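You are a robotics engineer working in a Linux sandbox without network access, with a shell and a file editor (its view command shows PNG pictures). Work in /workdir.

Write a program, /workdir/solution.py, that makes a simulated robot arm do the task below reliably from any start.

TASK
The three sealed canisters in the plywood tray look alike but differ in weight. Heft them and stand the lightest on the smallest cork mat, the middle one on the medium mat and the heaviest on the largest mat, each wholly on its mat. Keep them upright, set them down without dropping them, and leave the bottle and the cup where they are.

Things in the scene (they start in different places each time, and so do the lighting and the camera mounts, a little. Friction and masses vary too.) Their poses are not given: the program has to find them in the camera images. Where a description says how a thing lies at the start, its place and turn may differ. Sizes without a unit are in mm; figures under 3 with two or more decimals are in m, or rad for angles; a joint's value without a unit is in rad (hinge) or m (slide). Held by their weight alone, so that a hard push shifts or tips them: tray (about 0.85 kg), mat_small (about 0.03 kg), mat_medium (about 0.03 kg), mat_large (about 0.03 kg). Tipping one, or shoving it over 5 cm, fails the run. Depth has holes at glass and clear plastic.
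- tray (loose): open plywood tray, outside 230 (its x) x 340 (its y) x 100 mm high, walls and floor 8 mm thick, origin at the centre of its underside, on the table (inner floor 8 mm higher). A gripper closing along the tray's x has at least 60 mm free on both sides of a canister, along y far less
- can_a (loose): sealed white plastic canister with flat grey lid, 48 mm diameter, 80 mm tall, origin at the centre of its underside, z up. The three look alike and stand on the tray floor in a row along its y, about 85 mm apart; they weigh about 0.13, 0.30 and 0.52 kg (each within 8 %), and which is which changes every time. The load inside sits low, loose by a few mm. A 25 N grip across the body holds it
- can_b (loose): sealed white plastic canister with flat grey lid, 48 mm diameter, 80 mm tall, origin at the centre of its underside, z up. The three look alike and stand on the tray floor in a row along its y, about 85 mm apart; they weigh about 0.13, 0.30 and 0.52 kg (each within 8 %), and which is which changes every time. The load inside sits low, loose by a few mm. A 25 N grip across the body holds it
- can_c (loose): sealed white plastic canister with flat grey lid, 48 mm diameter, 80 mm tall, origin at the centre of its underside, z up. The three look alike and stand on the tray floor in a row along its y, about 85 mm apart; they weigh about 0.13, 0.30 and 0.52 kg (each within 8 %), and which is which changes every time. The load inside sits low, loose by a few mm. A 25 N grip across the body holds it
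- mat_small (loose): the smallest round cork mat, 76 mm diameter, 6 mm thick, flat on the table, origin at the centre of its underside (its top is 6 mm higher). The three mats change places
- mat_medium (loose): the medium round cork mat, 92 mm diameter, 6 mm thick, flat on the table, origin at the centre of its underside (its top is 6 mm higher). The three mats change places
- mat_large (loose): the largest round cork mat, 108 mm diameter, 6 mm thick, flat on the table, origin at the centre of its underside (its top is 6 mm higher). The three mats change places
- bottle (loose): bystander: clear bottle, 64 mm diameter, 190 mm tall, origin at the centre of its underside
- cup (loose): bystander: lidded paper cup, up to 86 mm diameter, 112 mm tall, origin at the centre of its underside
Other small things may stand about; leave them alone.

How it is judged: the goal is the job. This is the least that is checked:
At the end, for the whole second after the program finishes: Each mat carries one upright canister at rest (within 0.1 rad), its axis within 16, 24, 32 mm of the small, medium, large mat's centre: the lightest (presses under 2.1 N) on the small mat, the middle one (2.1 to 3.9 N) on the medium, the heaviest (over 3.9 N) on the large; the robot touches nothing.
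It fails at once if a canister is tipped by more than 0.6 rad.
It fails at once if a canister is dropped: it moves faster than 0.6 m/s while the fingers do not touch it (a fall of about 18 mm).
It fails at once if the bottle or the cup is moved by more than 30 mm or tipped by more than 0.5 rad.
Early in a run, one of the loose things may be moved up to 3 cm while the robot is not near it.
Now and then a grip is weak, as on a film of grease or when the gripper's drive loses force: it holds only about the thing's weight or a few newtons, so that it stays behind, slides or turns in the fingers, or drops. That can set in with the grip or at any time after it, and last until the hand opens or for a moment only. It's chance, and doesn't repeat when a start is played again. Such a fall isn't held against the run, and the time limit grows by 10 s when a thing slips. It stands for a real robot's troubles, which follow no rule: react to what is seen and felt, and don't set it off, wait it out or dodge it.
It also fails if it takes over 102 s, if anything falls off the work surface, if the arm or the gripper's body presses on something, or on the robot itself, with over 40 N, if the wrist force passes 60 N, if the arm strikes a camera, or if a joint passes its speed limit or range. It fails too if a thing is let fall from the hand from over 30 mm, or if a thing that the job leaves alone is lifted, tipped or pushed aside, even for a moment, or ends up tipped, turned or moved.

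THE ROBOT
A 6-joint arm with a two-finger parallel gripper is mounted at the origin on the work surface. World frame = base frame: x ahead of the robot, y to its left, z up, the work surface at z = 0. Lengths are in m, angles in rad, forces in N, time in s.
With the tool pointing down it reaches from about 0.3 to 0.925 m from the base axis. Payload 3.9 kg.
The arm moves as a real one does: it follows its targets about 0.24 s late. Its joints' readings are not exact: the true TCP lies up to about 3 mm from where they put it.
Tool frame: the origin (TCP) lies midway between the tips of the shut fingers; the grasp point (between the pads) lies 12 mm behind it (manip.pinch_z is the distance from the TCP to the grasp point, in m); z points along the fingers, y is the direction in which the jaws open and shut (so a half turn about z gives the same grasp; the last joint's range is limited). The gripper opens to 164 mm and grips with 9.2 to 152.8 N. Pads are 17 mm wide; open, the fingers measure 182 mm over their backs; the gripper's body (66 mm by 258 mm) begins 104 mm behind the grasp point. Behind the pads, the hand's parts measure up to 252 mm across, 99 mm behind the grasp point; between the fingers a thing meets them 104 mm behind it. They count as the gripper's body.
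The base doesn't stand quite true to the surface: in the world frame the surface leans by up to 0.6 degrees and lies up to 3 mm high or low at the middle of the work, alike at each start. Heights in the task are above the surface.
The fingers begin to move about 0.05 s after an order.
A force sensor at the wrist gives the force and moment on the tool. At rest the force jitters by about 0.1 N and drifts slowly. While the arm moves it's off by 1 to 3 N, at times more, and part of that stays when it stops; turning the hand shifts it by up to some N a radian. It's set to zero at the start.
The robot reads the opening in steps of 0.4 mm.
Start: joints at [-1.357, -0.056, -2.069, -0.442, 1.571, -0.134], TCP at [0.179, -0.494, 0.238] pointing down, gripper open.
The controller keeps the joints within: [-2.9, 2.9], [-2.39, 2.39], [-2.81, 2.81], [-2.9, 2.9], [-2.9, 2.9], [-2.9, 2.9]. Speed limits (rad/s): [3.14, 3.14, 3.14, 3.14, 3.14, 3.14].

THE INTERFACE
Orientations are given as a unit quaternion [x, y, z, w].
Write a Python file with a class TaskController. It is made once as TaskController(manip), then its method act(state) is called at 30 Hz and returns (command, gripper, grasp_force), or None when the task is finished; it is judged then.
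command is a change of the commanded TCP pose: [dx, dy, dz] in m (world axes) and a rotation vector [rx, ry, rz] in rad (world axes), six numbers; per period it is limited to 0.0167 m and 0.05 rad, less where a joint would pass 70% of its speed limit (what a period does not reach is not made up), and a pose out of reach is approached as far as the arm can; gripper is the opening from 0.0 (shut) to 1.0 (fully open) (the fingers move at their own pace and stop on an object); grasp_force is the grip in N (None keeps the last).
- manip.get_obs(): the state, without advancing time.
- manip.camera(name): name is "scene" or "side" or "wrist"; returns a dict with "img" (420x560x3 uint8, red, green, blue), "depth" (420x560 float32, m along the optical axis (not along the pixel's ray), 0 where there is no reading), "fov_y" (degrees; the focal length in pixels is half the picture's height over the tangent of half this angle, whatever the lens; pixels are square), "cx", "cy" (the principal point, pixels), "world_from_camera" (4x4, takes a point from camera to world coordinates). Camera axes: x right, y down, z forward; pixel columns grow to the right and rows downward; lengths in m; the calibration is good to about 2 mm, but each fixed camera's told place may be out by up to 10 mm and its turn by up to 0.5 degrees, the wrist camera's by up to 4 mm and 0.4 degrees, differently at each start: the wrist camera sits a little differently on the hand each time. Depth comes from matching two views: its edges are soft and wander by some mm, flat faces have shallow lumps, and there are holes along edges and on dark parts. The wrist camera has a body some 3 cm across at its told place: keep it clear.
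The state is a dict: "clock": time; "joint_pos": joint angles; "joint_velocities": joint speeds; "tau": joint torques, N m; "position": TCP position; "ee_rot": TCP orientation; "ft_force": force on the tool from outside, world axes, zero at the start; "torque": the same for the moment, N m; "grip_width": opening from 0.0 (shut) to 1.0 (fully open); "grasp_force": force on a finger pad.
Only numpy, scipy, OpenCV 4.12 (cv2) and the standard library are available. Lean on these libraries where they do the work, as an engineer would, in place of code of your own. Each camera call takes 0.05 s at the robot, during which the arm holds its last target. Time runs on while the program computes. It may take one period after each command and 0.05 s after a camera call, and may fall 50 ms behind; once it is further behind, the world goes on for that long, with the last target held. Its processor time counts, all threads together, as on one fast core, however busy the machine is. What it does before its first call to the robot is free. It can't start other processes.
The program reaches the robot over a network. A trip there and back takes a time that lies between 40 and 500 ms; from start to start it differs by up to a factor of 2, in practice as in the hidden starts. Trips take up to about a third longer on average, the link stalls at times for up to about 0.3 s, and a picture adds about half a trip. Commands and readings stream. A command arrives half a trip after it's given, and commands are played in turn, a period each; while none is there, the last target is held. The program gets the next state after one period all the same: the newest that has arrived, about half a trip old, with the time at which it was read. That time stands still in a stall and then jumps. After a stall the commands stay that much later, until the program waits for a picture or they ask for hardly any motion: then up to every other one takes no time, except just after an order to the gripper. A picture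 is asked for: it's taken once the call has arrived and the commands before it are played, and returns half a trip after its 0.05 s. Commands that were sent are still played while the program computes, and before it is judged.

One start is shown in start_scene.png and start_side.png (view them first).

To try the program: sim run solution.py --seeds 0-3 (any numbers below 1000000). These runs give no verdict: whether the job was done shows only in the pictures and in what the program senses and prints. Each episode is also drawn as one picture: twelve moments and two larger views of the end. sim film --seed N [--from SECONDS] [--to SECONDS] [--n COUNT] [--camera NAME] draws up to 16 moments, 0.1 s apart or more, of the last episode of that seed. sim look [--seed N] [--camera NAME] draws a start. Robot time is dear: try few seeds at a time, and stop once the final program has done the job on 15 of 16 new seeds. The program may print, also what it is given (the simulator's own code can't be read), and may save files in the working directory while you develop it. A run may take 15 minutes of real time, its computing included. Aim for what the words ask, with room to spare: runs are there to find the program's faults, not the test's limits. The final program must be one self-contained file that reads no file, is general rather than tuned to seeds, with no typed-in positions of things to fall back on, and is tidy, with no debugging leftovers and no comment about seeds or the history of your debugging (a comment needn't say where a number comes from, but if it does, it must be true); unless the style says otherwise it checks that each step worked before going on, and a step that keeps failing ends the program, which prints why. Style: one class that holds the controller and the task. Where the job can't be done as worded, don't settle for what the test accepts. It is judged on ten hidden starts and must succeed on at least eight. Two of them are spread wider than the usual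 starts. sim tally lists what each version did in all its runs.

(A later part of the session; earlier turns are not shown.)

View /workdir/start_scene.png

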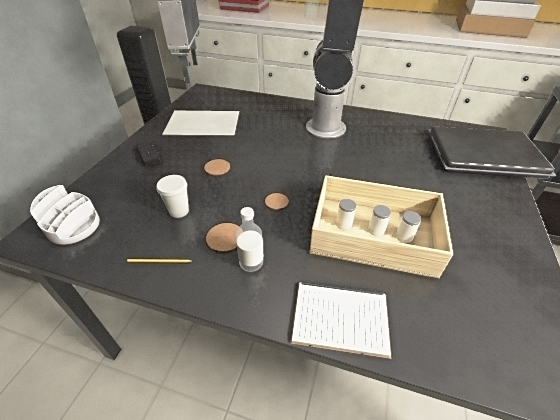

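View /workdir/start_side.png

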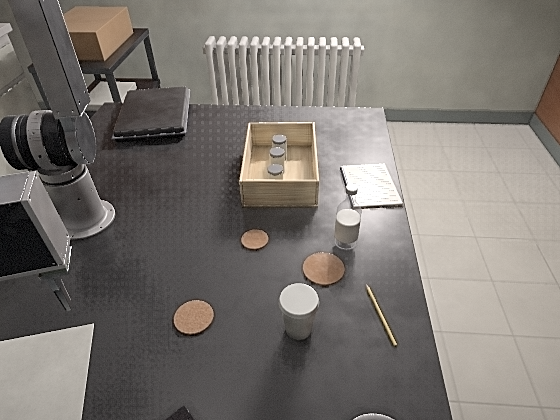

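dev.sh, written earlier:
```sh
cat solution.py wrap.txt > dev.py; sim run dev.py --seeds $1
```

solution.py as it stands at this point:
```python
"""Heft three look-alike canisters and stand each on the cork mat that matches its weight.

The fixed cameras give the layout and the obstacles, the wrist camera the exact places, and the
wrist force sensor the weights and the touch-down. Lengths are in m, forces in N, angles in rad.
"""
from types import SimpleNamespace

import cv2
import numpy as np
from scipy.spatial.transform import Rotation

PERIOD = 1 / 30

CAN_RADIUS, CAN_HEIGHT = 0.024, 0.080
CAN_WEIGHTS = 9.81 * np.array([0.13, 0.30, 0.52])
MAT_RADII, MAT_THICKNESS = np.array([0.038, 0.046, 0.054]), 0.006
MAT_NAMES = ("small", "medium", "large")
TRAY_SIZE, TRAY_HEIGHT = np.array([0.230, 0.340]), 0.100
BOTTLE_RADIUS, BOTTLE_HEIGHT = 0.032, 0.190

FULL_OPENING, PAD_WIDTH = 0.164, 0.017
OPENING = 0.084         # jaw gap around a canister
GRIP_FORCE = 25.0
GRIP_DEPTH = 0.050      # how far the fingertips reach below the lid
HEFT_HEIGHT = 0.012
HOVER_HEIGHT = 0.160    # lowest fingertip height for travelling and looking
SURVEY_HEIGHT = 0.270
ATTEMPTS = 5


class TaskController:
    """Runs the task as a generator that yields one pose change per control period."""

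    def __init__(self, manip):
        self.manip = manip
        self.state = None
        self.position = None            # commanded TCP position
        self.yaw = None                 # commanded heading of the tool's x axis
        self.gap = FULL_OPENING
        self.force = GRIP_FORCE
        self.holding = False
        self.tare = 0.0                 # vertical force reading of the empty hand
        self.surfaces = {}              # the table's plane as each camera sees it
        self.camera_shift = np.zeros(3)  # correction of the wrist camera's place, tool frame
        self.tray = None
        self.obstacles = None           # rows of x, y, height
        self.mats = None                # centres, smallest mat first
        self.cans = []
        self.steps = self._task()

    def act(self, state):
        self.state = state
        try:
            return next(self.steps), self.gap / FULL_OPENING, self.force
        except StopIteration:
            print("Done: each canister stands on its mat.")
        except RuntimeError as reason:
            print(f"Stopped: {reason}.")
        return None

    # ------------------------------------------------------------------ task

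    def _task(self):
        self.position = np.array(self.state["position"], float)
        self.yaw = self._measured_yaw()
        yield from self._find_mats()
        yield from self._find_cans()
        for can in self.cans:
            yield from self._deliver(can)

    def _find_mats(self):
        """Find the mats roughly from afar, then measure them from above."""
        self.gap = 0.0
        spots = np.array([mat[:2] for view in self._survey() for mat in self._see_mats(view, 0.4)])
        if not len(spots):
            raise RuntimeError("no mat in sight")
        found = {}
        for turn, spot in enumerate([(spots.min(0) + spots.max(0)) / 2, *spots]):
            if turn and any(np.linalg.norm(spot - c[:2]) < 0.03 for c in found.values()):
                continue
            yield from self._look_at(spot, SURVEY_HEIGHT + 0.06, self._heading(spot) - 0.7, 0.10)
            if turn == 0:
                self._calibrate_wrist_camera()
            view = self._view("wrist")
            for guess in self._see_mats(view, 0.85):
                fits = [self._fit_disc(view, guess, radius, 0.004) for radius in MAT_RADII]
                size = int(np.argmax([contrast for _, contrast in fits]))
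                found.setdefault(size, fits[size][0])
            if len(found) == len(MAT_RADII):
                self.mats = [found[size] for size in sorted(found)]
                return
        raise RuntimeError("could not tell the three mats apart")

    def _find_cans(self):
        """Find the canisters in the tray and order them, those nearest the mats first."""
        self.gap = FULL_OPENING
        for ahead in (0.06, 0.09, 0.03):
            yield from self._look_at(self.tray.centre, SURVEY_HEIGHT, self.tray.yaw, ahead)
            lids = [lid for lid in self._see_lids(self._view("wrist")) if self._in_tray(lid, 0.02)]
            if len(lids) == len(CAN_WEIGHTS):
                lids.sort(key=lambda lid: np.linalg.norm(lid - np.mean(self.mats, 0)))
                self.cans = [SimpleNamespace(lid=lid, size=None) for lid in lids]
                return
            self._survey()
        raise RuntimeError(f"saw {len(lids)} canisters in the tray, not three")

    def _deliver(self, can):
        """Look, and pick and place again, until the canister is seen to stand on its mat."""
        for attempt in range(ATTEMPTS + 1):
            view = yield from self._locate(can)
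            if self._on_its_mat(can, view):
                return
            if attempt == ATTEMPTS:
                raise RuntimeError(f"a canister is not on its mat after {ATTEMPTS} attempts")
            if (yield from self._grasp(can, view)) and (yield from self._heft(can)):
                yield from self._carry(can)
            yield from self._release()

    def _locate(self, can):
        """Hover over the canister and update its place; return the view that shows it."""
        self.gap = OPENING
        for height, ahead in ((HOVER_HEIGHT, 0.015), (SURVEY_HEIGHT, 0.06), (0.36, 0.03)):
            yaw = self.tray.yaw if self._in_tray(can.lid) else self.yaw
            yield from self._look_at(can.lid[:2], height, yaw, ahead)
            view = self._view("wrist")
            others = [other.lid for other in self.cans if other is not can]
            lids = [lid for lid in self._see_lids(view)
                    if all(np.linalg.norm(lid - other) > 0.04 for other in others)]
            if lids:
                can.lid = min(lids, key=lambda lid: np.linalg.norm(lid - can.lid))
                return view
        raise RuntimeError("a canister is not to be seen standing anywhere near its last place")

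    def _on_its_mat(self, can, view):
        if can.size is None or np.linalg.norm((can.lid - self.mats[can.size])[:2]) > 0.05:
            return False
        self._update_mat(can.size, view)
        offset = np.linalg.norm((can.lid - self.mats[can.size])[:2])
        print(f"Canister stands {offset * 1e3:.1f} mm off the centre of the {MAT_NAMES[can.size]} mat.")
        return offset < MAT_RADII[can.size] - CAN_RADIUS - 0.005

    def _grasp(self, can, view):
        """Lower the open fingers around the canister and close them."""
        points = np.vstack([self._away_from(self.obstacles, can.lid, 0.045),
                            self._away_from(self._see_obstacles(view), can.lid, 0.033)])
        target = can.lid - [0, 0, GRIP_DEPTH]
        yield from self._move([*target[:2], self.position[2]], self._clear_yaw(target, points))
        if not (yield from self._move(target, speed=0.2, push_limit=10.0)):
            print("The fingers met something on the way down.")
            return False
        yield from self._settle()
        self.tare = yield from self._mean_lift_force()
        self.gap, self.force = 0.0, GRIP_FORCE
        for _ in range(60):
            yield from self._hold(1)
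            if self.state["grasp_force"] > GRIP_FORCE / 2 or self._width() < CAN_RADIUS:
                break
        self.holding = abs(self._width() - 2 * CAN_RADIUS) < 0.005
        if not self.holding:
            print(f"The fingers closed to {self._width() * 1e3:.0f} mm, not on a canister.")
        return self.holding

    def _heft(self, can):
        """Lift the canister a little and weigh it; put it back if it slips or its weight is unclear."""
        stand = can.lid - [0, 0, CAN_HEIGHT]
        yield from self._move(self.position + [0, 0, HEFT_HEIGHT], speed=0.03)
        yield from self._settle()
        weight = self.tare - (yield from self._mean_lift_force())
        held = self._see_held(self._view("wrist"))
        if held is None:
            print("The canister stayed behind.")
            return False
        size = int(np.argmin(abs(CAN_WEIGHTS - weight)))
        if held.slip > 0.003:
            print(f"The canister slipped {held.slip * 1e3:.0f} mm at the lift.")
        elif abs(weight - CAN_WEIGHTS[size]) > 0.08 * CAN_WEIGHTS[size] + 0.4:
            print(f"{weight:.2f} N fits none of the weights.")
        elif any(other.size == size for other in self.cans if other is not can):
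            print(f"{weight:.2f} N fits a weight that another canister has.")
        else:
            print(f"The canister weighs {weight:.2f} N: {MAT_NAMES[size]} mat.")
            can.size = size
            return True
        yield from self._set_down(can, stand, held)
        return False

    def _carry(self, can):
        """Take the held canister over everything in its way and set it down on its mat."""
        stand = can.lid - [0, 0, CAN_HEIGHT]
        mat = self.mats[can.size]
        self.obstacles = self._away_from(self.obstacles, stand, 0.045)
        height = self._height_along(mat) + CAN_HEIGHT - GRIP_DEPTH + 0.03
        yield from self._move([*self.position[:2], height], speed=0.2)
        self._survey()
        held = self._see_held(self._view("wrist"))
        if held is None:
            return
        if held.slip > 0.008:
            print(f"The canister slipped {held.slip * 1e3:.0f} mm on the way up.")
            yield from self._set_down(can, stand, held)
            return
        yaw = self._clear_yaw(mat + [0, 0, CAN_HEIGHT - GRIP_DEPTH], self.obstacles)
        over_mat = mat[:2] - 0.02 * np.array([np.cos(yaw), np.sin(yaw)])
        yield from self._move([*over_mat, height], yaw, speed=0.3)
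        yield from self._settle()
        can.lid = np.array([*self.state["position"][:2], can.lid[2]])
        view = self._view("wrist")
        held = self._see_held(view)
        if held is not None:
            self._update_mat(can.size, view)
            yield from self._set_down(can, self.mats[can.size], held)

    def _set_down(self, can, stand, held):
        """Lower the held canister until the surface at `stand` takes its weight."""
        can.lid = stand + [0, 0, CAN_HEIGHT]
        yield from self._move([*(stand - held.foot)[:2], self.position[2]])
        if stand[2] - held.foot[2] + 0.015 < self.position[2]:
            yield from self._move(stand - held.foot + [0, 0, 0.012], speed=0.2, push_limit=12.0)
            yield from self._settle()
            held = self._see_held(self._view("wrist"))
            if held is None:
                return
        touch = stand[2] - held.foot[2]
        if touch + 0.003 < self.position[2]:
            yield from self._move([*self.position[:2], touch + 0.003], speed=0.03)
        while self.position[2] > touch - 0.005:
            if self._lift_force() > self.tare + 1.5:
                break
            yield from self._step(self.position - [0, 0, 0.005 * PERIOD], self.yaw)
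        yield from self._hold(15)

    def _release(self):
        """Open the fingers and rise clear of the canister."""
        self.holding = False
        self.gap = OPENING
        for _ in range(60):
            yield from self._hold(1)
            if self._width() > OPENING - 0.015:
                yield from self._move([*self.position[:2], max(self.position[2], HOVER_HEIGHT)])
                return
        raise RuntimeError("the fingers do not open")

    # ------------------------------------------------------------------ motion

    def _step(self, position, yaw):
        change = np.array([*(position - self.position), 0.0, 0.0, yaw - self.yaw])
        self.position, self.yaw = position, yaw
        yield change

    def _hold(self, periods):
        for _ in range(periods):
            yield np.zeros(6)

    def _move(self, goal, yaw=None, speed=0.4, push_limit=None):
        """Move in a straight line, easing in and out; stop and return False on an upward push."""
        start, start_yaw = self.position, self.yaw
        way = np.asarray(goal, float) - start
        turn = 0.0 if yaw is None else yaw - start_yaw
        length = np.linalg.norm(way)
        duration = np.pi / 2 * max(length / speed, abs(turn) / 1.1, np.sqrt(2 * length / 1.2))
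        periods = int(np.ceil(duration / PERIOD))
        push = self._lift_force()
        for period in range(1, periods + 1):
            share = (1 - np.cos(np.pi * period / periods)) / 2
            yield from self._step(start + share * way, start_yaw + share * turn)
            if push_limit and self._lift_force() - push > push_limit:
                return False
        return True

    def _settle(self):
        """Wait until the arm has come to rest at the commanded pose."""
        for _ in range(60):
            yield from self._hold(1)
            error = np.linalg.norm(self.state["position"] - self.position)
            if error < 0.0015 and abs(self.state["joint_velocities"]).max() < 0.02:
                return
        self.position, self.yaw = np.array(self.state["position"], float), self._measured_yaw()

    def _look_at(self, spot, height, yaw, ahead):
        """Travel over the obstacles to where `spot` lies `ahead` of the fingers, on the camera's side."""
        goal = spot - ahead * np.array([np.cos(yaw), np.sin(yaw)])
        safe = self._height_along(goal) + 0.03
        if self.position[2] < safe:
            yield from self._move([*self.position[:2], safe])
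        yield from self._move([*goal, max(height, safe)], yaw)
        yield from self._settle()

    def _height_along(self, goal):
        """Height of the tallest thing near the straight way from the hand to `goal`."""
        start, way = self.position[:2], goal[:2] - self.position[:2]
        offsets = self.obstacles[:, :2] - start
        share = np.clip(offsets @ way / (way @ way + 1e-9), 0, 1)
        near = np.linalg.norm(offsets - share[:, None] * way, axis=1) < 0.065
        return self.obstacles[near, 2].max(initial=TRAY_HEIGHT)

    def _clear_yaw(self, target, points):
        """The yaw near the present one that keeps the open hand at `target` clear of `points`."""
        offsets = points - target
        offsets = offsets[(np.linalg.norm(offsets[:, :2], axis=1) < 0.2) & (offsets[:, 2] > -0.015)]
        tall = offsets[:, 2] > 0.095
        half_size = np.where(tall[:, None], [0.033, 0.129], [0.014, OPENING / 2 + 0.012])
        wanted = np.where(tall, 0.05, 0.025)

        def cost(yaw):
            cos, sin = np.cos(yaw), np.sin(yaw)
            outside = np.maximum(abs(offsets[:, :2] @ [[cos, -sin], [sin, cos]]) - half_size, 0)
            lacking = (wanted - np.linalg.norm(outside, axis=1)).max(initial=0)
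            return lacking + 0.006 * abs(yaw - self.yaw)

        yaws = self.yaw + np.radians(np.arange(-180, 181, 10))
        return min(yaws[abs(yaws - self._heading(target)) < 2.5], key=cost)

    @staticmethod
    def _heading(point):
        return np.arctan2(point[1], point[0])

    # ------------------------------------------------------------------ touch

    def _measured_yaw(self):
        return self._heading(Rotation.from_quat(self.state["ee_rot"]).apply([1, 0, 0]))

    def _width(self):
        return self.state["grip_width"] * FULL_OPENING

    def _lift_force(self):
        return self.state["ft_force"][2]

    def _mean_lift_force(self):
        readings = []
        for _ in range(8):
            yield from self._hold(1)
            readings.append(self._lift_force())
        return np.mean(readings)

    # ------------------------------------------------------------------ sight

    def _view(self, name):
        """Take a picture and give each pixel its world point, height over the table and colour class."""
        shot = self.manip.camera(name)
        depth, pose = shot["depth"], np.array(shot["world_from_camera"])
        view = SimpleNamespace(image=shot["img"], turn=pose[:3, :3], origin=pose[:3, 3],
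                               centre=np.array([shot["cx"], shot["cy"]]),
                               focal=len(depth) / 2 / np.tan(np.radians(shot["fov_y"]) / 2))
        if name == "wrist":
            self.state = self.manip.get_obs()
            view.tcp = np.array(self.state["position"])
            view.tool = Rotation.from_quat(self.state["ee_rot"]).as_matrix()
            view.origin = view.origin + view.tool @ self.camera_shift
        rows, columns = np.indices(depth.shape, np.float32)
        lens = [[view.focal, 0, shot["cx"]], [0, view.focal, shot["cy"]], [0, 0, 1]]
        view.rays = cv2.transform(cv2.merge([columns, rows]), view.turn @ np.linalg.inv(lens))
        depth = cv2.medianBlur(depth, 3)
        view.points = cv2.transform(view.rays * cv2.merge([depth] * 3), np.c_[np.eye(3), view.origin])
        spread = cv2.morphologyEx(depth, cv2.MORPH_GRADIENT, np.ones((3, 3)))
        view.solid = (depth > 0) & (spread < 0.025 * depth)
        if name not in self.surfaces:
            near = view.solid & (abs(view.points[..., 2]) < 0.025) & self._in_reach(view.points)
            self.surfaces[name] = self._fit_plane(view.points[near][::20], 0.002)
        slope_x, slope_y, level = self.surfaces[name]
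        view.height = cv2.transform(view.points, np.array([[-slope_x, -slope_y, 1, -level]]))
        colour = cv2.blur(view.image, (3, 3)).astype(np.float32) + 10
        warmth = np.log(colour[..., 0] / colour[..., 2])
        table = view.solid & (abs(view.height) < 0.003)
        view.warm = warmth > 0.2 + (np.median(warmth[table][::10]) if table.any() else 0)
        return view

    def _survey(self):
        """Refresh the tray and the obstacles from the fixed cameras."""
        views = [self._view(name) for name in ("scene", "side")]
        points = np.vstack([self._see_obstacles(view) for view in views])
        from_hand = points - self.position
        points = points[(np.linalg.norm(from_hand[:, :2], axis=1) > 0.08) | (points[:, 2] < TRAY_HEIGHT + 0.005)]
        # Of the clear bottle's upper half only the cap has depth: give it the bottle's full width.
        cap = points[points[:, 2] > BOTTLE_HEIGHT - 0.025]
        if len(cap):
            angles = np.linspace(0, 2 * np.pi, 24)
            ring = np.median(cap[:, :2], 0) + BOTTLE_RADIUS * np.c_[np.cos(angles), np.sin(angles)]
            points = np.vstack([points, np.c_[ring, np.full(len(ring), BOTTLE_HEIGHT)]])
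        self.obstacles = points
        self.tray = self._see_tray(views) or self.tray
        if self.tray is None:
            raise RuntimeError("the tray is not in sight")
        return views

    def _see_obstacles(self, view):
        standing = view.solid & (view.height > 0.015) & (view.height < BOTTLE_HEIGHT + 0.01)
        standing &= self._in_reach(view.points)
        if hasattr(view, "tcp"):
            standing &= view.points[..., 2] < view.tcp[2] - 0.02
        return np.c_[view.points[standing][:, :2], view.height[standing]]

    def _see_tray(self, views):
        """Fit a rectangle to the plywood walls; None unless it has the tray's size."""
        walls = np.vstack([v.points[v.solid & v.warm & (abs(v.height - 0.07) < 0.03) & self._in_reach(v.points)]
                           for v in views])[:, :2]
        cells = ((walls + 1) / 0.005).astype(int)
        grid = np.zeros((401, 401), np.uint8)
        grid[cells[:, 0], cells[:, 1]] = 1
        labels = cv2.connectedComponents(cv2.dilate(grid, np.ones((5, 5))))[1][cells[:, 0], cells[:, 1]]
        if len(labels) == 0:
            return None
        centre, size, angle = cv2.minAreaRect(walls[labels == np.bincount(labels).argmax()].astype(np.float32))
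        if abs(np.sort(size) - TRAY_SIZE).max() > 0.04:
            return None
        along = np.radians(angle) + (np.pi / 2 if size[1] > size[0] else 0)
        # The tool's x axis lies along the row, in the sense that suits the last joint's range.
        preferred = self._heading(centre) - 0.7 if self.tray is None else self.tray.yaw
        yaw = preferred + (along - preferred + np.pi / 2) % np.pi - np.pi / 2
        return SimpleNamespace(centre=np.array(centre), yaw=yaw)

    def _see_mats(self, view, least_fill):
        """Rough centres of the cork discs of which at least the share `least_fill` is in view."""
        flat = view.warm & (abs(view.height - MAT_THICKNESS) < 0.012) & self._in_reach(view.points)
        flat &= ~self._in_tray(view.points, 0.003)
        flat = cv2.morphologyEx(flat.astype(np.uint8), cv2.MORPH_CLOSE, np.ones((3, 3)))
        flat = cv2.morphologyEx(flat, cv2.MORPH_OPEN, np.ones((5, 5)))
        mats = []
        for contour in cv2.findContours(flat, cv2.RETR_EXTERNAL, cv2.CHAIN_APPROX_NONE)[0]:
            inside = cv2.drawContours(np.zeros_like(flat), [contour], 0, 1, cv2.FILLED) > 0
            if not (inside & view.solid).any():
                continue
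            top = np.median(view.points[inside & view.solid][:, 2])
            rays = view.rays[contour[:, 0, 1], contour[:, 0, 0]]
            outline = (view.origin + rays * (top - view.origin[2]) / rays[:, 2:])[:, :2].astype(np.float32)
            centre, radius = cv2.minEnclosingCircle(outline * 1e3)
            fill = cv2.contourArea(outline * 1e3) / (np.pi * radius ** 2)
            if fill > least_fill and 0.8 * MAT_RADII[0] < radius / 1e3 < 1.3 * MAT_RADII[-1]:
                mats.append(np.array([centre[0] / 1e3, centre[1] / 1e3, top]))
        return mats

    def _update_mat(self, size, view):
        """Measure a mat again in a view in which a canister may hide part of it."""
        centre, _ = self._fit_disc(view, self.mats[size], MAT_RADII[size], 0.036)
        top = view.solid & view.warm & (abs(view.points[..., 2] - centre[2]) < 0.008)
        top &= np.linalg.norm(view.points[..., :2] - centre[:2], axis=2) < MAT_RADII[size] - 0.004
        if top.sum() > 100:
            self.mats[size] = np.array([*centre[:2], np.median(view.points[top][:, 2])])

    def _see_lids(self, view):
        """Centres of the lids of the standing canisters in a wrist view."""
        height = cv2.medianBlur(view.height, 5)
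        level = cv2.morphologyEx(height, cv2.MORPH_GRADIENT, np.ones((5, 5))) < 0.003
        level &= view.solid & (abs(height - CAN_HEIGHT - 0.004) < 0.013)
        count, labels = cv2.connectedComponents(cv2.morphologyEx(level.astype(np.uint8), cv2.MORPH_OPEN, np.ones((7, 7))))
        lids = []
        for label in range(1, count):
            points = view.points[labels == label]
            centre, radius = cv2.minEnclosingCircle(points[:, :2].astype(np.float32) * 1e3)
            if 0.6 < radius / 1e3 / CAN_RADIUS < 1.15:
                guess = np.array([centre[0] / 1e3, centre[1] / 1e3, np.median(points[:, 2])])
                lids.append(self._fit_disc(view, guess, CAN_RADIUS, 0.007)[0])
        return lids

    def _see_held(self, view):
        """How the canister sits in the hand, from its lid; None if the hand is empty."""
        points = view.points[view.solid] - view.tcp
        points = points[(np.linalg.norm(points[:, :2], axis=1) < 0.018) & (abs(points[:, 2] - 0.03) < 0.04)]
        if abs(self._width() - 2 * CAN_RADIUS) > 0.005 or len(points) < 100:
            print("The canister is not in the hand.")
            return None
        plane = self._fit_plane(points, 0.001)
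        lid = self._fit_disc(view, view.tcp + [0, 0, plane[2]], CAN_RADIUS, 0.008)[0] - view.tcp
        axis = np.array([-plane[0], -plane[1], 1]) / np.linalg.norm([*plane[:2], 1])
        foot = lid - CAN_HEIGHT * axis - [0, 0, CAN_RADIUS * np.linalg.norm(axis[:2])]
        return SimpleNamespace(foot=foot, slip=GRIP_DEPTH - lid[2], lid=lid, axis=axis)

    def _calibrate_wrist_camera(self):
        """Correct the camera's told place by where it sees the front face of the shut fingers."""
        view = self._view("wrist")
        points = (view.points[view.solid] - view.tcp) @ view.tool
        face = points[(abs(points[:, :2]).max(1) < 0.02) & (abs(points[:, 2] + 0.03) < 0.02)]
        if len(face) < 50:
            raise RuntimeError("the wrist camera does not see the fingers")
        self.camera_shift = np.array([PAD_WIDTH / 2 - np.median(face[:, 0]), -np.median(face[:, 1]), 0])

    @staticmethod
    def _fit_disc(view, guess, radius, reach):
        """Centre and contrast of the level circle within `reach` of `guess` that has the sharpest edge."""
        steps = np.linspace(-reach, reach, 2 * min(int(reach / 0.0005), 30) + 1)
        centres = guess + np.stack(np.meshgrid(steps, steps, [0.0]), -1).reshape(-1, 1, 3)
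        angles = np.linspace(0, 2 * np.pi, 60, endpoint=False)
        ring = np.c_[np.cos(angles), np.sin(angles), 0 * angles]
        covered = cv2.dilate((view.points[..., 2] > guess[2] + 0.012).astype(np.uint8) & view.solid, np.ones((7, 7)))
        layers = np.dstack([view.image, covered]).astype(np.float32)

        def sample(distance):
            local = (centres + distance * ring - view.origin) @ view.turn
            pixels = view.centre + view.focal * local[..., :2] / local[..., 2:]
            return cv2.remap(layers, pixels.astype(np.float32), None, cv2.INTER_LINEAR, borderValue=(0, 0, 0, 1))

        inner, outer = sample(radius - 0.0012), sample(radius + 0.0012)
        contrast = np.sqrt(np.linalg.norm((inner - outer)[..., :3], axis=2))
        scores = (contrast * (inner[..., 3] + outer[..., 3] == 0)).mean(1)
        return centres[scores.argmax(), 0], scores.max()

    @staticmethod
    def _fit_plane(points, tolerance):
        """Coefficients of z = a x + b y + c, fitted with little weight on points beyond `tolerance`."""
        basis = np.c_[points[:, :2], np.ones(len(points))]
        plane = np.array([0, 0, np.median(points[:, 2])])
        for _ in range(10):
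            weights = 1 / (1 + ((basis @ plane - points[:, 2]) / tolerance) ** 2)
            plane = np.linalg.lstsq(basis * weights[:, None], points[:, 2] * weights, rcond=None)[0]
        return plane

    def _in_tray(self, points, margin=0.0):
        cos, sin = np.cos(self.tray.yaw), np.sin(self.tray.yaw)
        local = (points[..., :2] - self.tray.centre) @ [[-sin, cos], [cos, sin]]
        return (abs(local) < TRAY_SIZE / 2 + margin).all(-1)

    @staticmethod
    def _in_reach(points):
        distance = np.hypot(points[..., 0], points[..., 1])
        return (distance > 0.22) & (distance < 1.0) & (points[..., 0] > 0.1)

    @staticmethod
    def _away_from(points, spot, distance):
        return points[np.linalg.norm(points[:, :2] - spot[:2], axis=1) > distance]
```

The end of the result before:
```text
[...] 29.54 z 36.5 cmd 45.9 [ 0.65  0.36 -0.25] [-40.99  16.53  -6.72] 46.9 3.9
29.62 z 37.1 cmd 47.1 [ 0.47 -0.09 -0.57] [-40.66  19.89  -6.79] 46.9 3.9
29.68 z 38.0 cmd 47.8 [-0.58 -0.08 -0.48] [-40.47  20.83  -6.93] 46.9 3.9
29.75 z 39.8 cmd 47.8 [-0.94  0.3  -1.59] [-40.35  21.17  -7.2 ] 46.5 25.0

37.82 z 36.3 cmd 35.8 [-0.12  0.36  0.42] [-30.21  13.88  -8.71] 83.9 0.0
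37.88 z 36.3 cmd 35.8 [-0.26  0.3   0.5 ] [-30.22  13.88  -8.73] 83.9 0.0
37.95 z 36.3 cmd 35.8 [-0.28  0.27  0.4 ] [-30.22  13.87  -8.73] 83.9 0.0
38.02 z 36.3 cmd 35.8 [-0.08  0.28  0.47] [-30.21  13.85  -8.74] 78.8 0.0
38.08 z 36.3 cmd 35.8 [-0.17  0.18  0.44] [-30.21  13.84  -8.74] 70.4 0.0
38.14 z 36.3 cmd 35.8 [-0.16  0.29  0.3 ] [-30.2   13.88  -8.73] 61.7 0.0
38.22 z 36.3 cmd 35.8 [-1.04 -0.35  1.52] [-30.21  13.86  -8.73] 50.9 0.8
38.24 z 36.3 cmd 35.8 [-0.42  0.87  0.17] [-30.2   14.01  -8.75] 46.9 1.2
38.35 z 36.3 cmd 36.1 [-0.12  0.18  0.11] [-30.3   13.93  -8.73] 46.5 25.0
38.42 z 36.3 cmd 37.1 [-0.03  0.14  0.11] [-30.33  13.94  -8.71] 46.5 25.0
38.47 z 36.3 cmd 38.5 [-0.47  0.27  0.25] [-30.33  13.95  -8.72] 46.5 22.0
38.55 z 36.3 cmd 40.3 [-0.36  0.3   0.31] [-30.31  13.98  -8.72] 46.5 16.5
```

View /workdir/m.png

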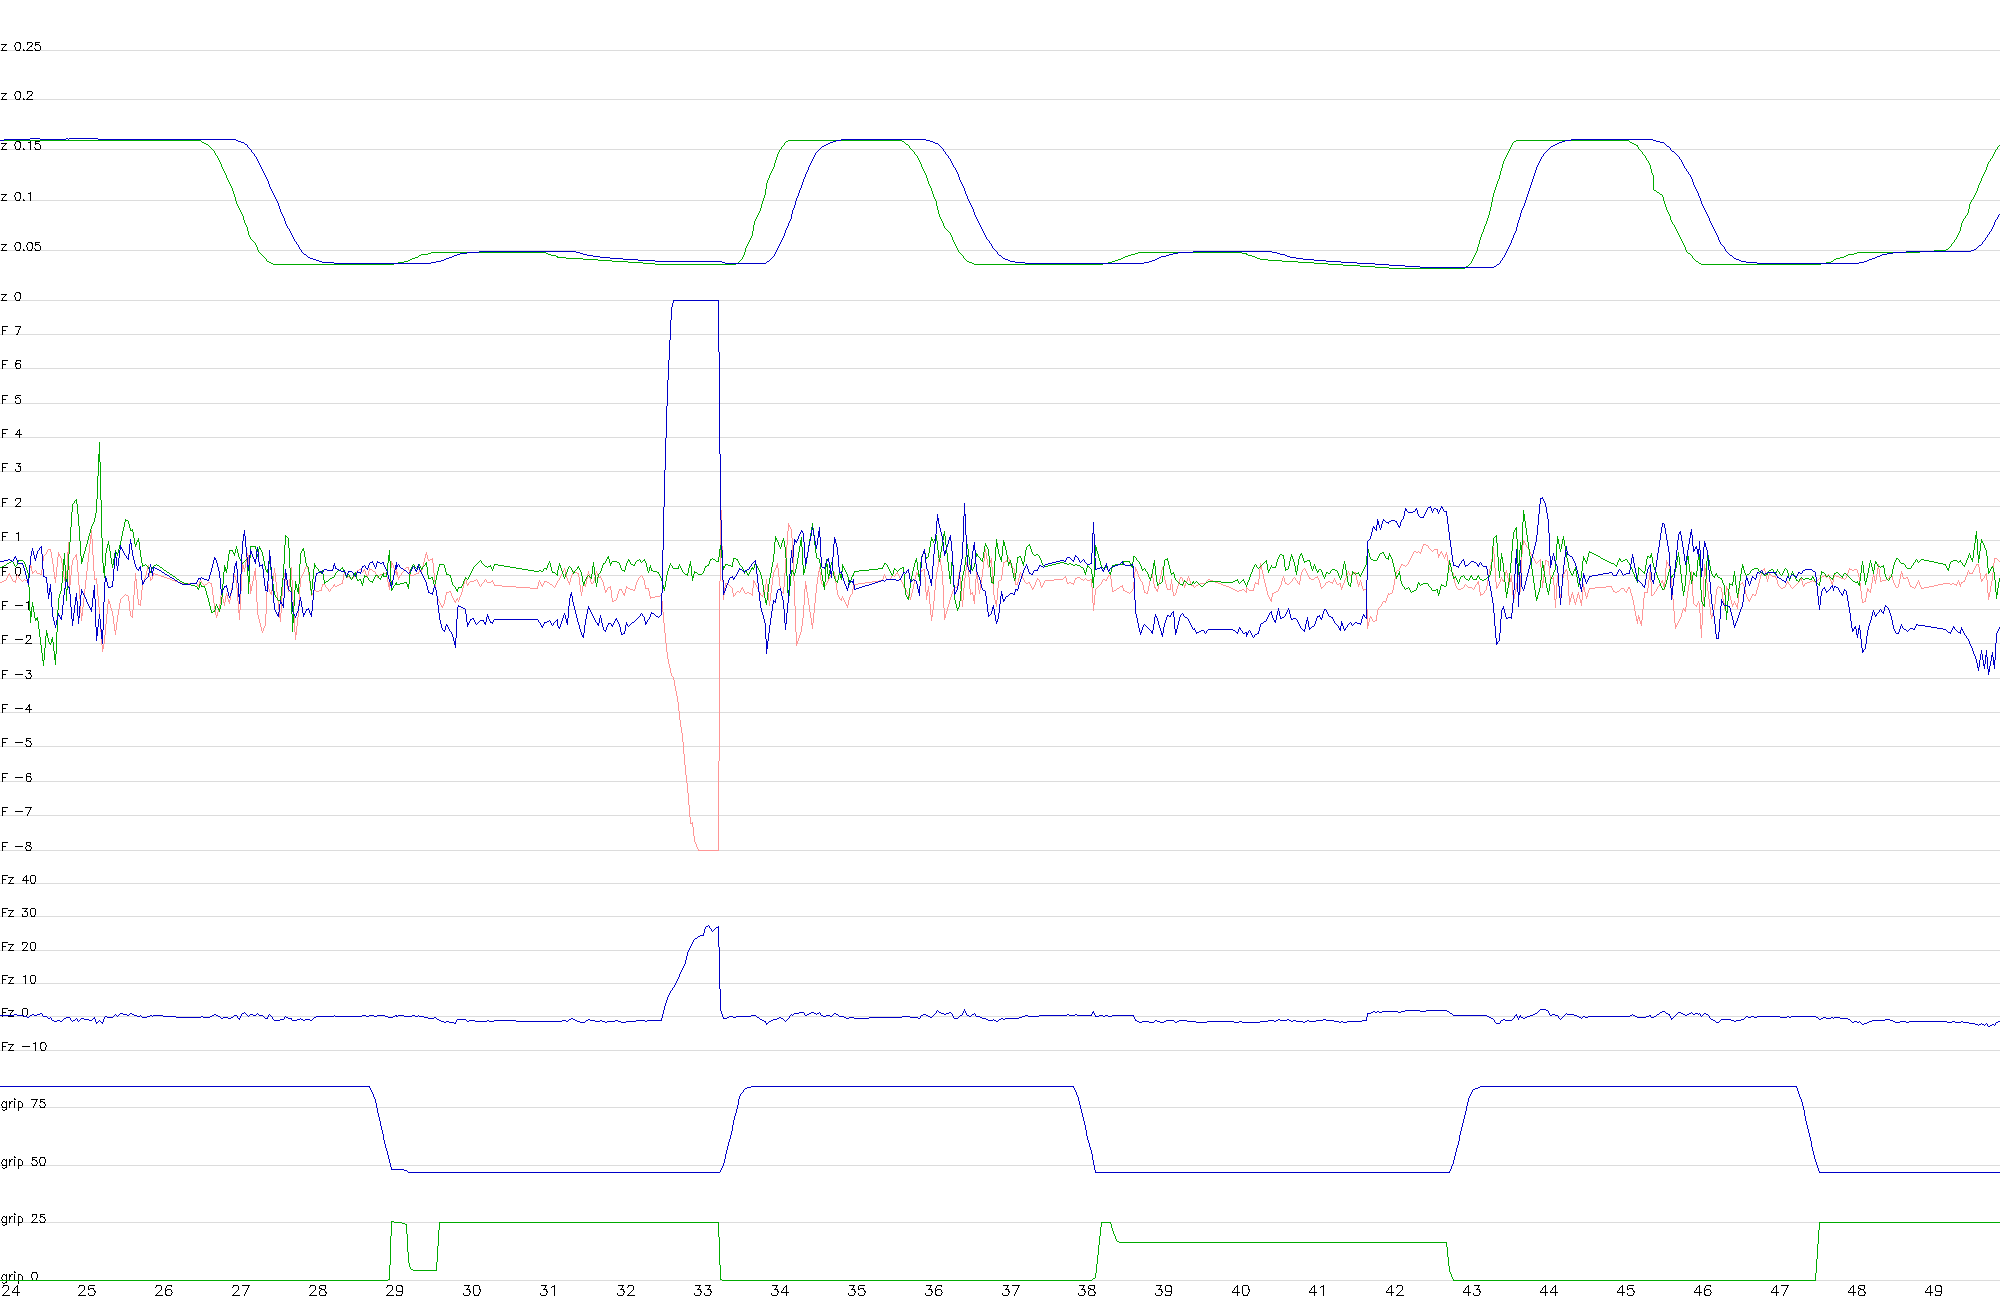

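```bash
cd /workdir; python3 - <<'E'
s=open('solution.py').read()
def rep(a,b):
    global s
    assert s.count(a)==1,a
    s=s.replace(a,b)
def between(a,b,new):
    global s
    i=s.index(a);j=s.index(b,i);s=s[:i]+new+s[j:]
rep('''            if (yield from self._grasp(can, view)) and (yield from self._heft(can)):
                yield from self._carry(can)
            yield from self._release()
''','''            if (yield from self._reach(can, view)) and (yield from self._pick(can)):
                yield from self._carry(can)
            yield from self._open()
            yield from self._move([*self.position[:2], max(self.position[2], HOVER_HEIGHT)])
''')
between('    def _grasp(','    # ------------------------------------------------------------------ motion','''    def _reach(self, can, view):
        """Lower the open fingers around the canister."""
        points = np.vstack([self._away_from(self.obstacles, can.lid, 0.048),
                            self._away_from(self._see_obstacles(view), can.lid, 0.033)])
        target = can.lid - [0, 0, GRIP_DEPTH]
        yield from self._move([*target[:2], self.position[2]], self._clear_yaw(target, points))
        if (yield from self._move(target, speed=0.2, stop=self._pushed)):
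            return True
        print("The fingers met something on the way down.")
        return False

    def _pick(self, can):
        """Grip the canister, lift it a little and weigh it; grip anew if it slips or its weight is unclear."""
        stand = can.lid - [0, 0, CAN_HEIGHT]
        for _ in range(3):
            yield from self._move(can.lid - [0, 0, GRIP_DEPTH])
            yield from self._settle()
            self.tare = yield from self._mean_lift_force()
            if not (yield from self._close()):
                print(f"The fingers closed to {self._width() * 1e3:.0f} mm, not on a canister.")
                return False
            yield from self._move(self.position + [0, 0, HEFT_HEIGHT], speed=0.03)
            yield from self._settle()
            weight = self.tare - (yield from self._mean_lift_force())
            held = self._see_held(self._view("wrist"))
            if held is None:
                return False
            if held.slip > 0.005 or self._grip_is_weak():
                print(f"Weak grip at the lift: the canister slipped {held.slip * 1e3:.0f} mm.")
            elif self._judge(can, weight):
                return True
            yield from self._set_down(can, stand, held)
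            yield from self._open()
        return False

    def _judge(self, can, weight):
        """Add a weighing and choose the canister's mat; False while that is in doubt."""
        can.weighings.append(weight)
        weight = np.median(can.weighings)
        size = int(np.argmin(abs(CAN_WEIGHTS - weight)))
        if abs(weight - CAN_WEIGHTS[size]) > 0.08 * CAN_WEIGHTS[size] + 0.5:
            print(f"{weight:.2f} N fits none of the weights.")
        elif any(other.size == size for other in self.cans if other is not can):
            print(f"{weight:.2f} N is the weight of a canister already placed.")
        else:
            print(f"The canister weighs {weight:.2f} N: {MAT_NAMES[size]} mat.")
            can.size = size
            return True
        return False

    def _carry(self, can):
        """Take the held canister over everything in its way and set it down on its mat."""
        stand = can.lid - [0, 0, CAN_HEIGHT]
        mat = self.mats[can.size]
        hang = CAN_HEIGHT - GRIP_DEPTH
        risen = yield from self._move([*self.position[:2], TRAY_HEIGHT + hang + CLEARANCE], speed=0.2,
                                      stop=self._grip_is_weak)
        if risen:
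            self._survey()
        held = self._see_held(self._view("wrist"))
        if held is None:
            return
        if not risen or held.slip > 0.008 or self._grip_is_weak():
            print(f"Weak grip on the way up: the canister slipped {held.slip * 1e3:.0f} mm.")
            yield from self._set_down(can, stand, held)
            return
        yaw = self._clear_yaw(mat + [0, 0, hang], self.obstacles)
        yield from self._look_at(mat[:2], self.position[2], yaw, 0.02, hang)
        can.lid = np.array([*(self.last_held[:2]), can.lid[2]])
        view = self._view("wrist")
        held = self._see_held(view)
        if held is not None:
            self._update_mat(can.size, view)
            yield from self._set_down(can, self.mats[can.size], held)

    def _set_down(self, can, stand, held):
        """Lower the held canister until the surface at `stand` takes its weight."""
        can.lid = stand + [0, 0, CAN_HEIGHT]
        yield from self._move([*(stand - held.foot)[:2], self.position[2]])
        if stand[2] - held.foot[2] + 0.02 < self.position[2]:
            yield from self._move(stand - held.foot + [0, 0, 0.012], speed=0.2, stop=self._pushed)
            yield from self._settle()
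            held = self._see_held(self._view("wrist"))
            if held is None:
                return
        touch = stand[2] - held.foot[2]
        if touch + 0.0015 < self.position[2]:
            yield from self._move([*self.position[:2], touch + 0.0015], speed=0.03, stop=self._pushed)
        while self._lift_force() < self.tare + 0.4 and self._has_can():
            if self.position[2] < touch - 0.008:
                raise RuntimeError("felt no surface under the canister")
            yield from self._step(self.position - [0, 0, 0.003 * PERIOD], self.yaw)
        # The arm lags its target, so take back what it has still to descend.
        self.gap = OPENING
        yield from self._step(np.array([*self.position[:2], self.state["position"][2]]), self.yaw)

    def _close(self):
        """Close the fingers; True if they stop on a canister."""
        self.gap = 0.0
        for _ in range(45):
            yield from self._hold(1)
            if self.state["grasp_force"] > GRIP_FORCE / 2 or self._width() < CAN_RADIUS:
                break
        return self._has_can()

    def _open(self):
        self.gap = OPENING
        for _ in range(60):
            yield from self._hold(1)
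            if self._width() > OPENING - 0.02:
                return
        raise RuntimeError("the fingers do not open")

''')
rep("SimpleNamespace(lid=lid, size=None)","SimpleNamespace(lid=lid, weighings=[], size=None)")
rep("HEFT_HEIGHT = 0.012\n","HEFT_HEIGHT = 0.012\nCLEARANCE = 0.030       # over whatever the hand or its load passes\n")
rep("        self.holding = False\n","        self.last_held = None           # TCP position when a canister was last felt in the hand\n")
rep('''        self.state = state
        try:
            return next(self.steps), self.gap / FULL_OPENING, self.force
''','''        self.state = state
        if self._has_can():
            self.last_held = np.array(state["position"])
        try:
            change = next(self.steps)
            if self.gap > 0:
                self.force = GRIP_FORCE
            elif self.gripped and self._grip_is_weak():
                self.force = 60.
            self.gripped = self.gap == 0 and (self.gripped or state["grasp_force"] > 23)
            return change, self.gap / FULL_OPENING, self.force
''')
rep("        self.force = GRIP_FORCE\n        self.last","        self.force = GRIP_FORCE\n        self.gripped = False\n        self.last")
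rep('''speed=0.4, push_limit=None):
        """Move in a straight line, easing in and out; stop and return False on an upward push."""''','''speed=0.4, stop=None):
        """Move in a straight line, easing in and out; halt and return False once `stop()` is true."""''')
rep("        push = self._lift_force()\n","")
rep("if push_limit and self._lift_force() - push > push_limit:","if stop and stop():")
between("    def _look_at(","    def _height_along",'''    def _look_at(self, spot, height, yaw, ahead, hang=0.0):
        """Travel to where `spot` lies `ahead` of the fingers, on the camera's side.

        The way leads over all obstacles, also for a load that hangs `hang` below the fingertips.
        """
        goal = spot - ahead * np.array([np.cos(yaw), np.sin(yaw)])
        safe = self._height_along(goal) + hang + CLEARANCE
        if self.position[2] < safe - 0.005:
            yield from self._move([*self.position[:2], safe], speed=0.2)
        yield from self._move([*goal, max(height, safe)], yaw, speed=0.3 if hang else 0.4)
        yield from self._settle()

''')
between("        wanted = np.where(tall","        yaws = ",'''        wanted = np.where(tall, 0.065, 0.025)

        def cost(yaw):
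            cos, sin = np.cos(yaw), np.sin(yaw)
            outside = np.maximum(abs(offsets[:, :2] @ [[cos, -sin], [sin, cos]]) - half_size, 0)
            crowding = np.maximum(1 - np.linalg.norm(outside, axis=1) / wanted, 0)
            # The ten nearest points, so that a stray one does not decide.
            return (np.sort(crowding)[-10:].sum() / 10) ** 2 + 0.03 * abs(yaw - self.yaw)

''')
rep('''    def _lift_force(self):''','''    def _has_can(self):
        return abs(self._width() - 2 * CAN_RADIUS) < 0.005

    def _grip_is_weak(self):
        return self.state["grasp_force"] < 0.85 * self.force

    def _pushed(self):
        return self._lift_force() > self.tare + 8.0

    def _lift_force(self):''')
between("        # Of the clear bottle","        self.tray = self._see_tray","        self.obstacles = points\n")
rep("if abs(self._width() - 2 * CAN_RADIUS) > 0.005 or len(points) < 100:","if not self._has_can() or len(points) < 100:")
between("        lid = self._fit_disc(view, view.tcp","    def _calibrate",'''        depth = plane[2]
        axis = np.array([-plane[0], -plane[1], 1]) / np.linalg.norm([*plane[:2], 1])
        # A canister that has turned is taken to pivot in the middle of its length between the pads.
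        foot = [0, 0, depth / 2] - (CAN_HEIGHT - depth / 2) * axis
        foot[2] -= CAN_RADIUS * np.linalg.norm(axis[:2])
        return SimpleNamespace(foot=foot, slip=GRIP_DEPTH - depth)

''')
rep("BOTTLE_RADIUS, BOTTLE_HEIGHT = 0.032, 0.190","BOTTLE_HEIGHT = 0.190")
open('solution.py','w').write(s)
w=open('wrap.txt').read().replace("h.lid*1e3,h.axis,","h.foot*1e3,'slip %.1f gf %.1f'%(h.slip*1e3,s.state['grasp_force']),").replace("gap=s.gap","gap=s.gap,force=s.force,yaw=s.yaw")
w+='''    def _clear_yaw(s,t,p):
        y=super()._clear_yaw(t,p); print('  turn %.2f'%(y-s.yaw)); return y
'''
open('wrap.txt','w').write(w)
E
sh dev.sh 3-6
```

```text
seed 3: ran (58.88 s, 0.52 s of it while the program computed)
  peaks (forces smoothed over 0.04 s; joint_speed as a share of its limit): {'wrist_N': 7.95, 'joint_speed': 0.38}
  printed:
    7.5   turn 0.00
    11.7   held [  0.3949  -0.5788 -31.6409] slip 1.3 gf 25.0 w 1.70
    11.7 The canister weighs 1.67 N: small mat.
    13.1   held [  0.5452  -0.1679 -31.8848] slip 1.6 gf 25.0 w 1.44
    13.1   turn 0.00
    15.5   held [  0.4565  -0.2981 -31.5251] slip 1.3 gf 25.0 w 1.65
    15.5   mat 0 [ 0.5393 -0.1667  0.0086] [-20.4      0.      -1.1746]
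    17.6   held [  0.2835   0.0581 -31.2415] slip 1.1 gf 25.0 w 1.34
    21.4   mat 0 [ 0.5393 -0.1667  0.009 ] [0.     0.     0.4209]
    21.4 Canister stands 1.1 mm off the centre of the small mat.
    23.8   turn 0.00
    27.9   held [  0.4241  -0.4829 -31.4812] slip 1.2 gf 25.0 w 5.88
    27.9 The canister weighs 5.93 N: large mat.
    29.4   held [  0.2698  -0.1218 -31.7152] slip 1.6 gf 25.0 w 5.15
    29.4   turn 0.00
    32.9   held [  0.3468  -0.2197 -31.3886] slip 1.2 gf 25.0 w 5.16
    32.9   mat 2 [ 0.5605 -0.3196  0.0092] [-1.2    -1.2    -1.2698]
    34.9   held [  0.441   -0.5316 -31.3917] slip 1.1 gf 25.0 w 5.37
    39.1   mat 2 [ 0.5605 -0.3196  0.0094] [0.     0.     0.1029]
    39.1 Canister stands 2.5 mm off the centre of the large mat.
    42.4   turn 0.00
    46.5   held [  0.5046  -0.0248 -31.3333] slip 1.1 gf 25.0 w 3.31
    46.5 The canister weighs 3.25 N: medium mat.
    48.0   held [  0.3653   0.1566 -31.5406] slip 1.4 gf 25.0 w 3.27
    48.0   turn 0.00
    51.4   held [  0.4705  -0.1942 -31.2676] slip 1.0 gf 25.0 w 3.11
    51.4   mat 1 [ 0.4067 -0.2123  0.0098] [-1.2     0.     -0.1456]
    53.4   held [  0.4751   0.1746 -31.0745] slip 0.9 gf 25.0 w 2.97
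    57.4   mat 1 [ 0.4067 -0.2123  0.0098] [0.     0.     0.0785]
    57.4 Canister stands 1.4 mm off the centre of the medium mat.
    57.4 Done: each canister stands on its mat.
    57.4 d/run_1799214274_152.pkl [0.0014 0.0016 0.    ]
seed 4: ran (63.7 s, 0.32 s of it while the program computed)
  peaks (forces smoothed over 0.04 s; joint_speed as a share of its limit): {'wrist_N': 10.33, 'joint_speed': 0.52}
  printed:
    11.2   turn 0.00
    15.4   held [  0.1903   0.158  -30.9151] slip 0.8 gf 25.0 w 1.83
    15.4 The canister weighs 1.81 N: small mat.
    17.0   held [  0.0881   0.0707 -31.1372] slip 1.1 gf 25.0 w 1.69
    17.0   turn 0.00
    19.7   held [  0.2687   0.6086 -31.0097] slip 0.7 gf 25.0 w 1.60
    19.7   mat 0 [ 0.476  -0.1832  0.0036] [-9.6    15.6    -0.2076]
    21.7   held [  0.2788   0.3023 -30.7471] slip 0.6 gf 25.0 w 1.18
    25.5   mat 0 [ 0.4748 -0.1832  0.0039] [-1.2     0.      0.2704]
    25.5 Canister stands 1.8 mm off the centre of the small mat.
    28.2   turn 0.00
    32.4   held [  0.2825  -0.4517 -31.1746] slip 0.9 gf 25.0 w 5.01
    32.4 The canister weighs 4.79 N: large mat.
    34.1   held [  0.3462   0.1984 -31.5758] slip 1.4 gf 25.0 w 4.83
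    34.1   turn 0.00
    37.8   held [  0.2802  -0.2571 -31.1065] slip 0.9 gf 25.0 w 5.20
    37.8   mat 2 [ 0.6552 -0.2695  0.0029] [ 0.     -1.2    -0.2139]
    39.9   held [  0.3897   0.3429 -30.8233] slip 0.6 gf 25.0 w 4.96
    44.0   mat 2 [ 0.6552 -0.2695  0.003 ] [0.     0.     0.0694]
    44.0 Canister stands 1.1 mm off the centre of the large mat.
    47.6   turn 0.17
    51.8   held [  0.1809   0.7464 -30.9838] slip 0.7 gf 25.0 w 3.10
    51.8 The canister weighs 3.00 N: medium mat.
    53.4   held [ -0.0032   0.6251 -31.2788] slip 1.0 gf 25.0 w 2.88
    53.4   turn 0.00
    56.0   held [  0.1301   0.1448 -30.7651] slip 0.7 gf 25.0 w 2.99
    56.0   mat 1 [0.4352 0.0069 0.0027] [ 0.      0.     -0.3396]
    58.3   held [  0.3239   0.1065 -30.7503] slip 0.6 gf 25.0 w 2.91
    62.2   mat 1 [0.4352 0.0069 0.0029] [0.     0.     0.1801]
    62.2 Canister stands 1.4 mm off the centre of the medium mat.
    62.2 Done: each canister stands on its mat.
    62.2 d/run_1799214277_440.pkl [0.0004 0.0013 0.    ]
seed 5: ran (67.43 s, 0.34 s of it while the program computed)
  peaks (forces smoothed over 0.04 s; joint_speed as a share of its limit): {'wrist_N': 9.12, 'joint_speed': 0.35}
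  printed:
    12.6   turn 0.00
    16.8   held [ -0.2628  -0.1599 -31.5693] slip 1.4 gf 25.0 w 5.18
    16.8 The canister weighs 5.24 N: large mat.
    18.4   held [ -0.0329  -0.5691 -31.9149] slip 1.7 gf 25.0 w 4.75
    18.4   turn 0.00
    22.2   held [ -0.0479  -0.3713 -31.5655] slip 1.4 gf 25.0 w 5.16
    22.2   mat 2 [ 0.5447 -0.3975  0.0074] [ 0.      0.     -1.0733]
    24.4   held [  0.0386   0.2392 -31.3023] slip 1.2 gf 25.0 w 5.10
    28.6   mat 2 [ 0.5447 -0.3975  0.0074] [0.     0.     0.0364]
    28.6 Canister stands 0.4 mm off the centre of the large mat.
    32.3   turn 0.00
    36.4   held [  0.0151  -0.3442 -31.3912] slip 1.2 gf 25.0 w 1.72
    36.4 The canister weighs 1.81 N: small mat.
    38.2   held [  0.0386  -0.8925 -31.8855] slip 1.5 gf 25.0 w 1.65
    38.2   turn 0.00
    40.9   held [ -0.1834  -0.3853 -31.399 ] slip 1.2 gf 25.0 w 1.05
    40.9   mat 0 [ 0.4342 -0.059   0.0064] [ 0.      0.     -1.2861]
    43.1   held [ -0.0624  -0.3454 -31.2414] slip 1.1 gf 25.0 w 1.71
    47.3   mat 0 [ 0.4342 -0.059   0.0065] [0.     0.     0.1081]
    47.3 Canister stands 0.9 mm off the centre of the small mat.
    50.0   turn 0.00
    54.3   held [ -0.2105   0.1786 -31.2709] slip 1.2 gf 25.0 w 2.59
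    54.3 The canister weighs 2.73 N: medium mat.
    56.1   held [ -0.2287   0.2813 -31.4947] slip 1.3 gf 25.0 w 3.14
    56.1   turn 0.00
    59.7   held [ -0.0116  -0.2403 -31.2413] slip 1.1 gf 25.0 w 2.73
    59.7   mat 1 [ 0.5277 -0.167   0.0064] [ 0.      0.     -1.0677]
    61.8   held [ -0.1384   0.0766 -31.0844] slip 1.0 gf 25.0 w 3.01
    65.9   mat 1 [ 0.5277 -0.167   0.0065] [0.     0.     0.1412]
    65.9 Canister stands 1.5 mm off the centre of the medium mat.
    65.9 Done: each canister stands on its mat.
    65.9 d/run_1799214284_232.pkl [-0.0016  0.0005  0.    ]
seed 6: ran (63.98 s, 0.42 s of it while the program computed)
  peaks (forces smoothed over 0.04 s; joint_speed as a share of its limit): {'wrist_N': 11.14, 'joint_speed': 0.26}
  printed:
    10.1   turn 0.00
    14.6   held [ -0.2623  -0.5377 -31.0112] slip 0.8 gf 25.0 w 1.56
    14.6 The canister weighs 1.58 N: small mat.
    16.5   held [ -0.158   -0.2685 -31.0552] slip 0.9 gf 25.0 w 1.18
    16.5   turn 0.00
    19.0   held [ -0.0769  -0.0434 -30.758 ] slip 0.7 gf 25.0 w 1.67
    19.0   mat 0 [ 0.4695 -0.277   0.0092] [-18.      -9.6      0.2184]
    21.2   held [ -0.0908  -0.0132 -30.5719] slip 0.5 gf 25.0 w 1.45
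    25.1   mat 0 [ 0.4695 -0.277   0.0094] [0.     0.     0.2778]
    25.1 Canister stands 1.2 mm off the centre of the small mat.
    27.6   turn 0.00
    32.0   held [ -0.0666   0.1057 -30.7261] slip 0.7 gf 25.0 w 3.31
    32.0 The canister weighs 3.15 N: medium mat.
    33.7   held [  0.1312  -0.6484 -31.2078] slip 0.9 gf 25.0 w 2.78
    33.7   turn 0.00
    37.4   held [ -0.0885  -0.1493 -30.8287] slip 0.8 gf 25.0 w 3.51
    37.4   mat 1 [ 0.5426 -0.4094  0.0094] [-1.2     0.      0.2187]
    39.5   held [  0.2542  -0.0617 -30.6892] slip 0.6 gf 25.0 w 2.98
    43.6   mat 1 [ 0.5426 -0.4094  0.0095] [0.     0.     0.1082]
    43.6 Canister stands 2.0 mm off the centre of the medium mat.
    47.1   turn 0.00
    51.5   held [  0.0493  -0.0979 -30.7109] slip 0.7 gf 25.0 w 5.37
    51.5 The canister weighs 5.23 N: large mat.
    53.5   held [  0.1254  -0.2359 -30.9442] slip 0.8 gf 25.0 w 4.46
    53.5   turn 0.00
    56.1   held [  0.1187   0.0283 -30.7325] slip 0.7 gf 25.0 w 4.41
    56.1   mat 2 [ 0.5107 -0.1223  0.0083] [1.2    0.     0.2768]
    58.3   held [  0.2929  -0.1164 -30.6653] slip 0.5 gf 25.0 w 4.77
    62.5   mat 2 [ 0.5107 -0.1223  0.0082] [ 0.     0.    -0.036]
    62.5 Canister stands 1.5 mm off the centre of the large mat.
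    62.5 Done: each canister stands on its mat.
    62.5 d/run_1799214280_416.pkl [ 0.0019 -0.0006  0.    ]
seed 3 drawn, picture: /workdir/pics/film_18_3.png
seed 4 drawn, picture: /workdir/pics/film_18_4.png
seed 5 drawn, picture: /workdir/pics/film_18_5.png
seed 6 drawn, picture: /workdir/pics/film_18_6.png
4 run
```

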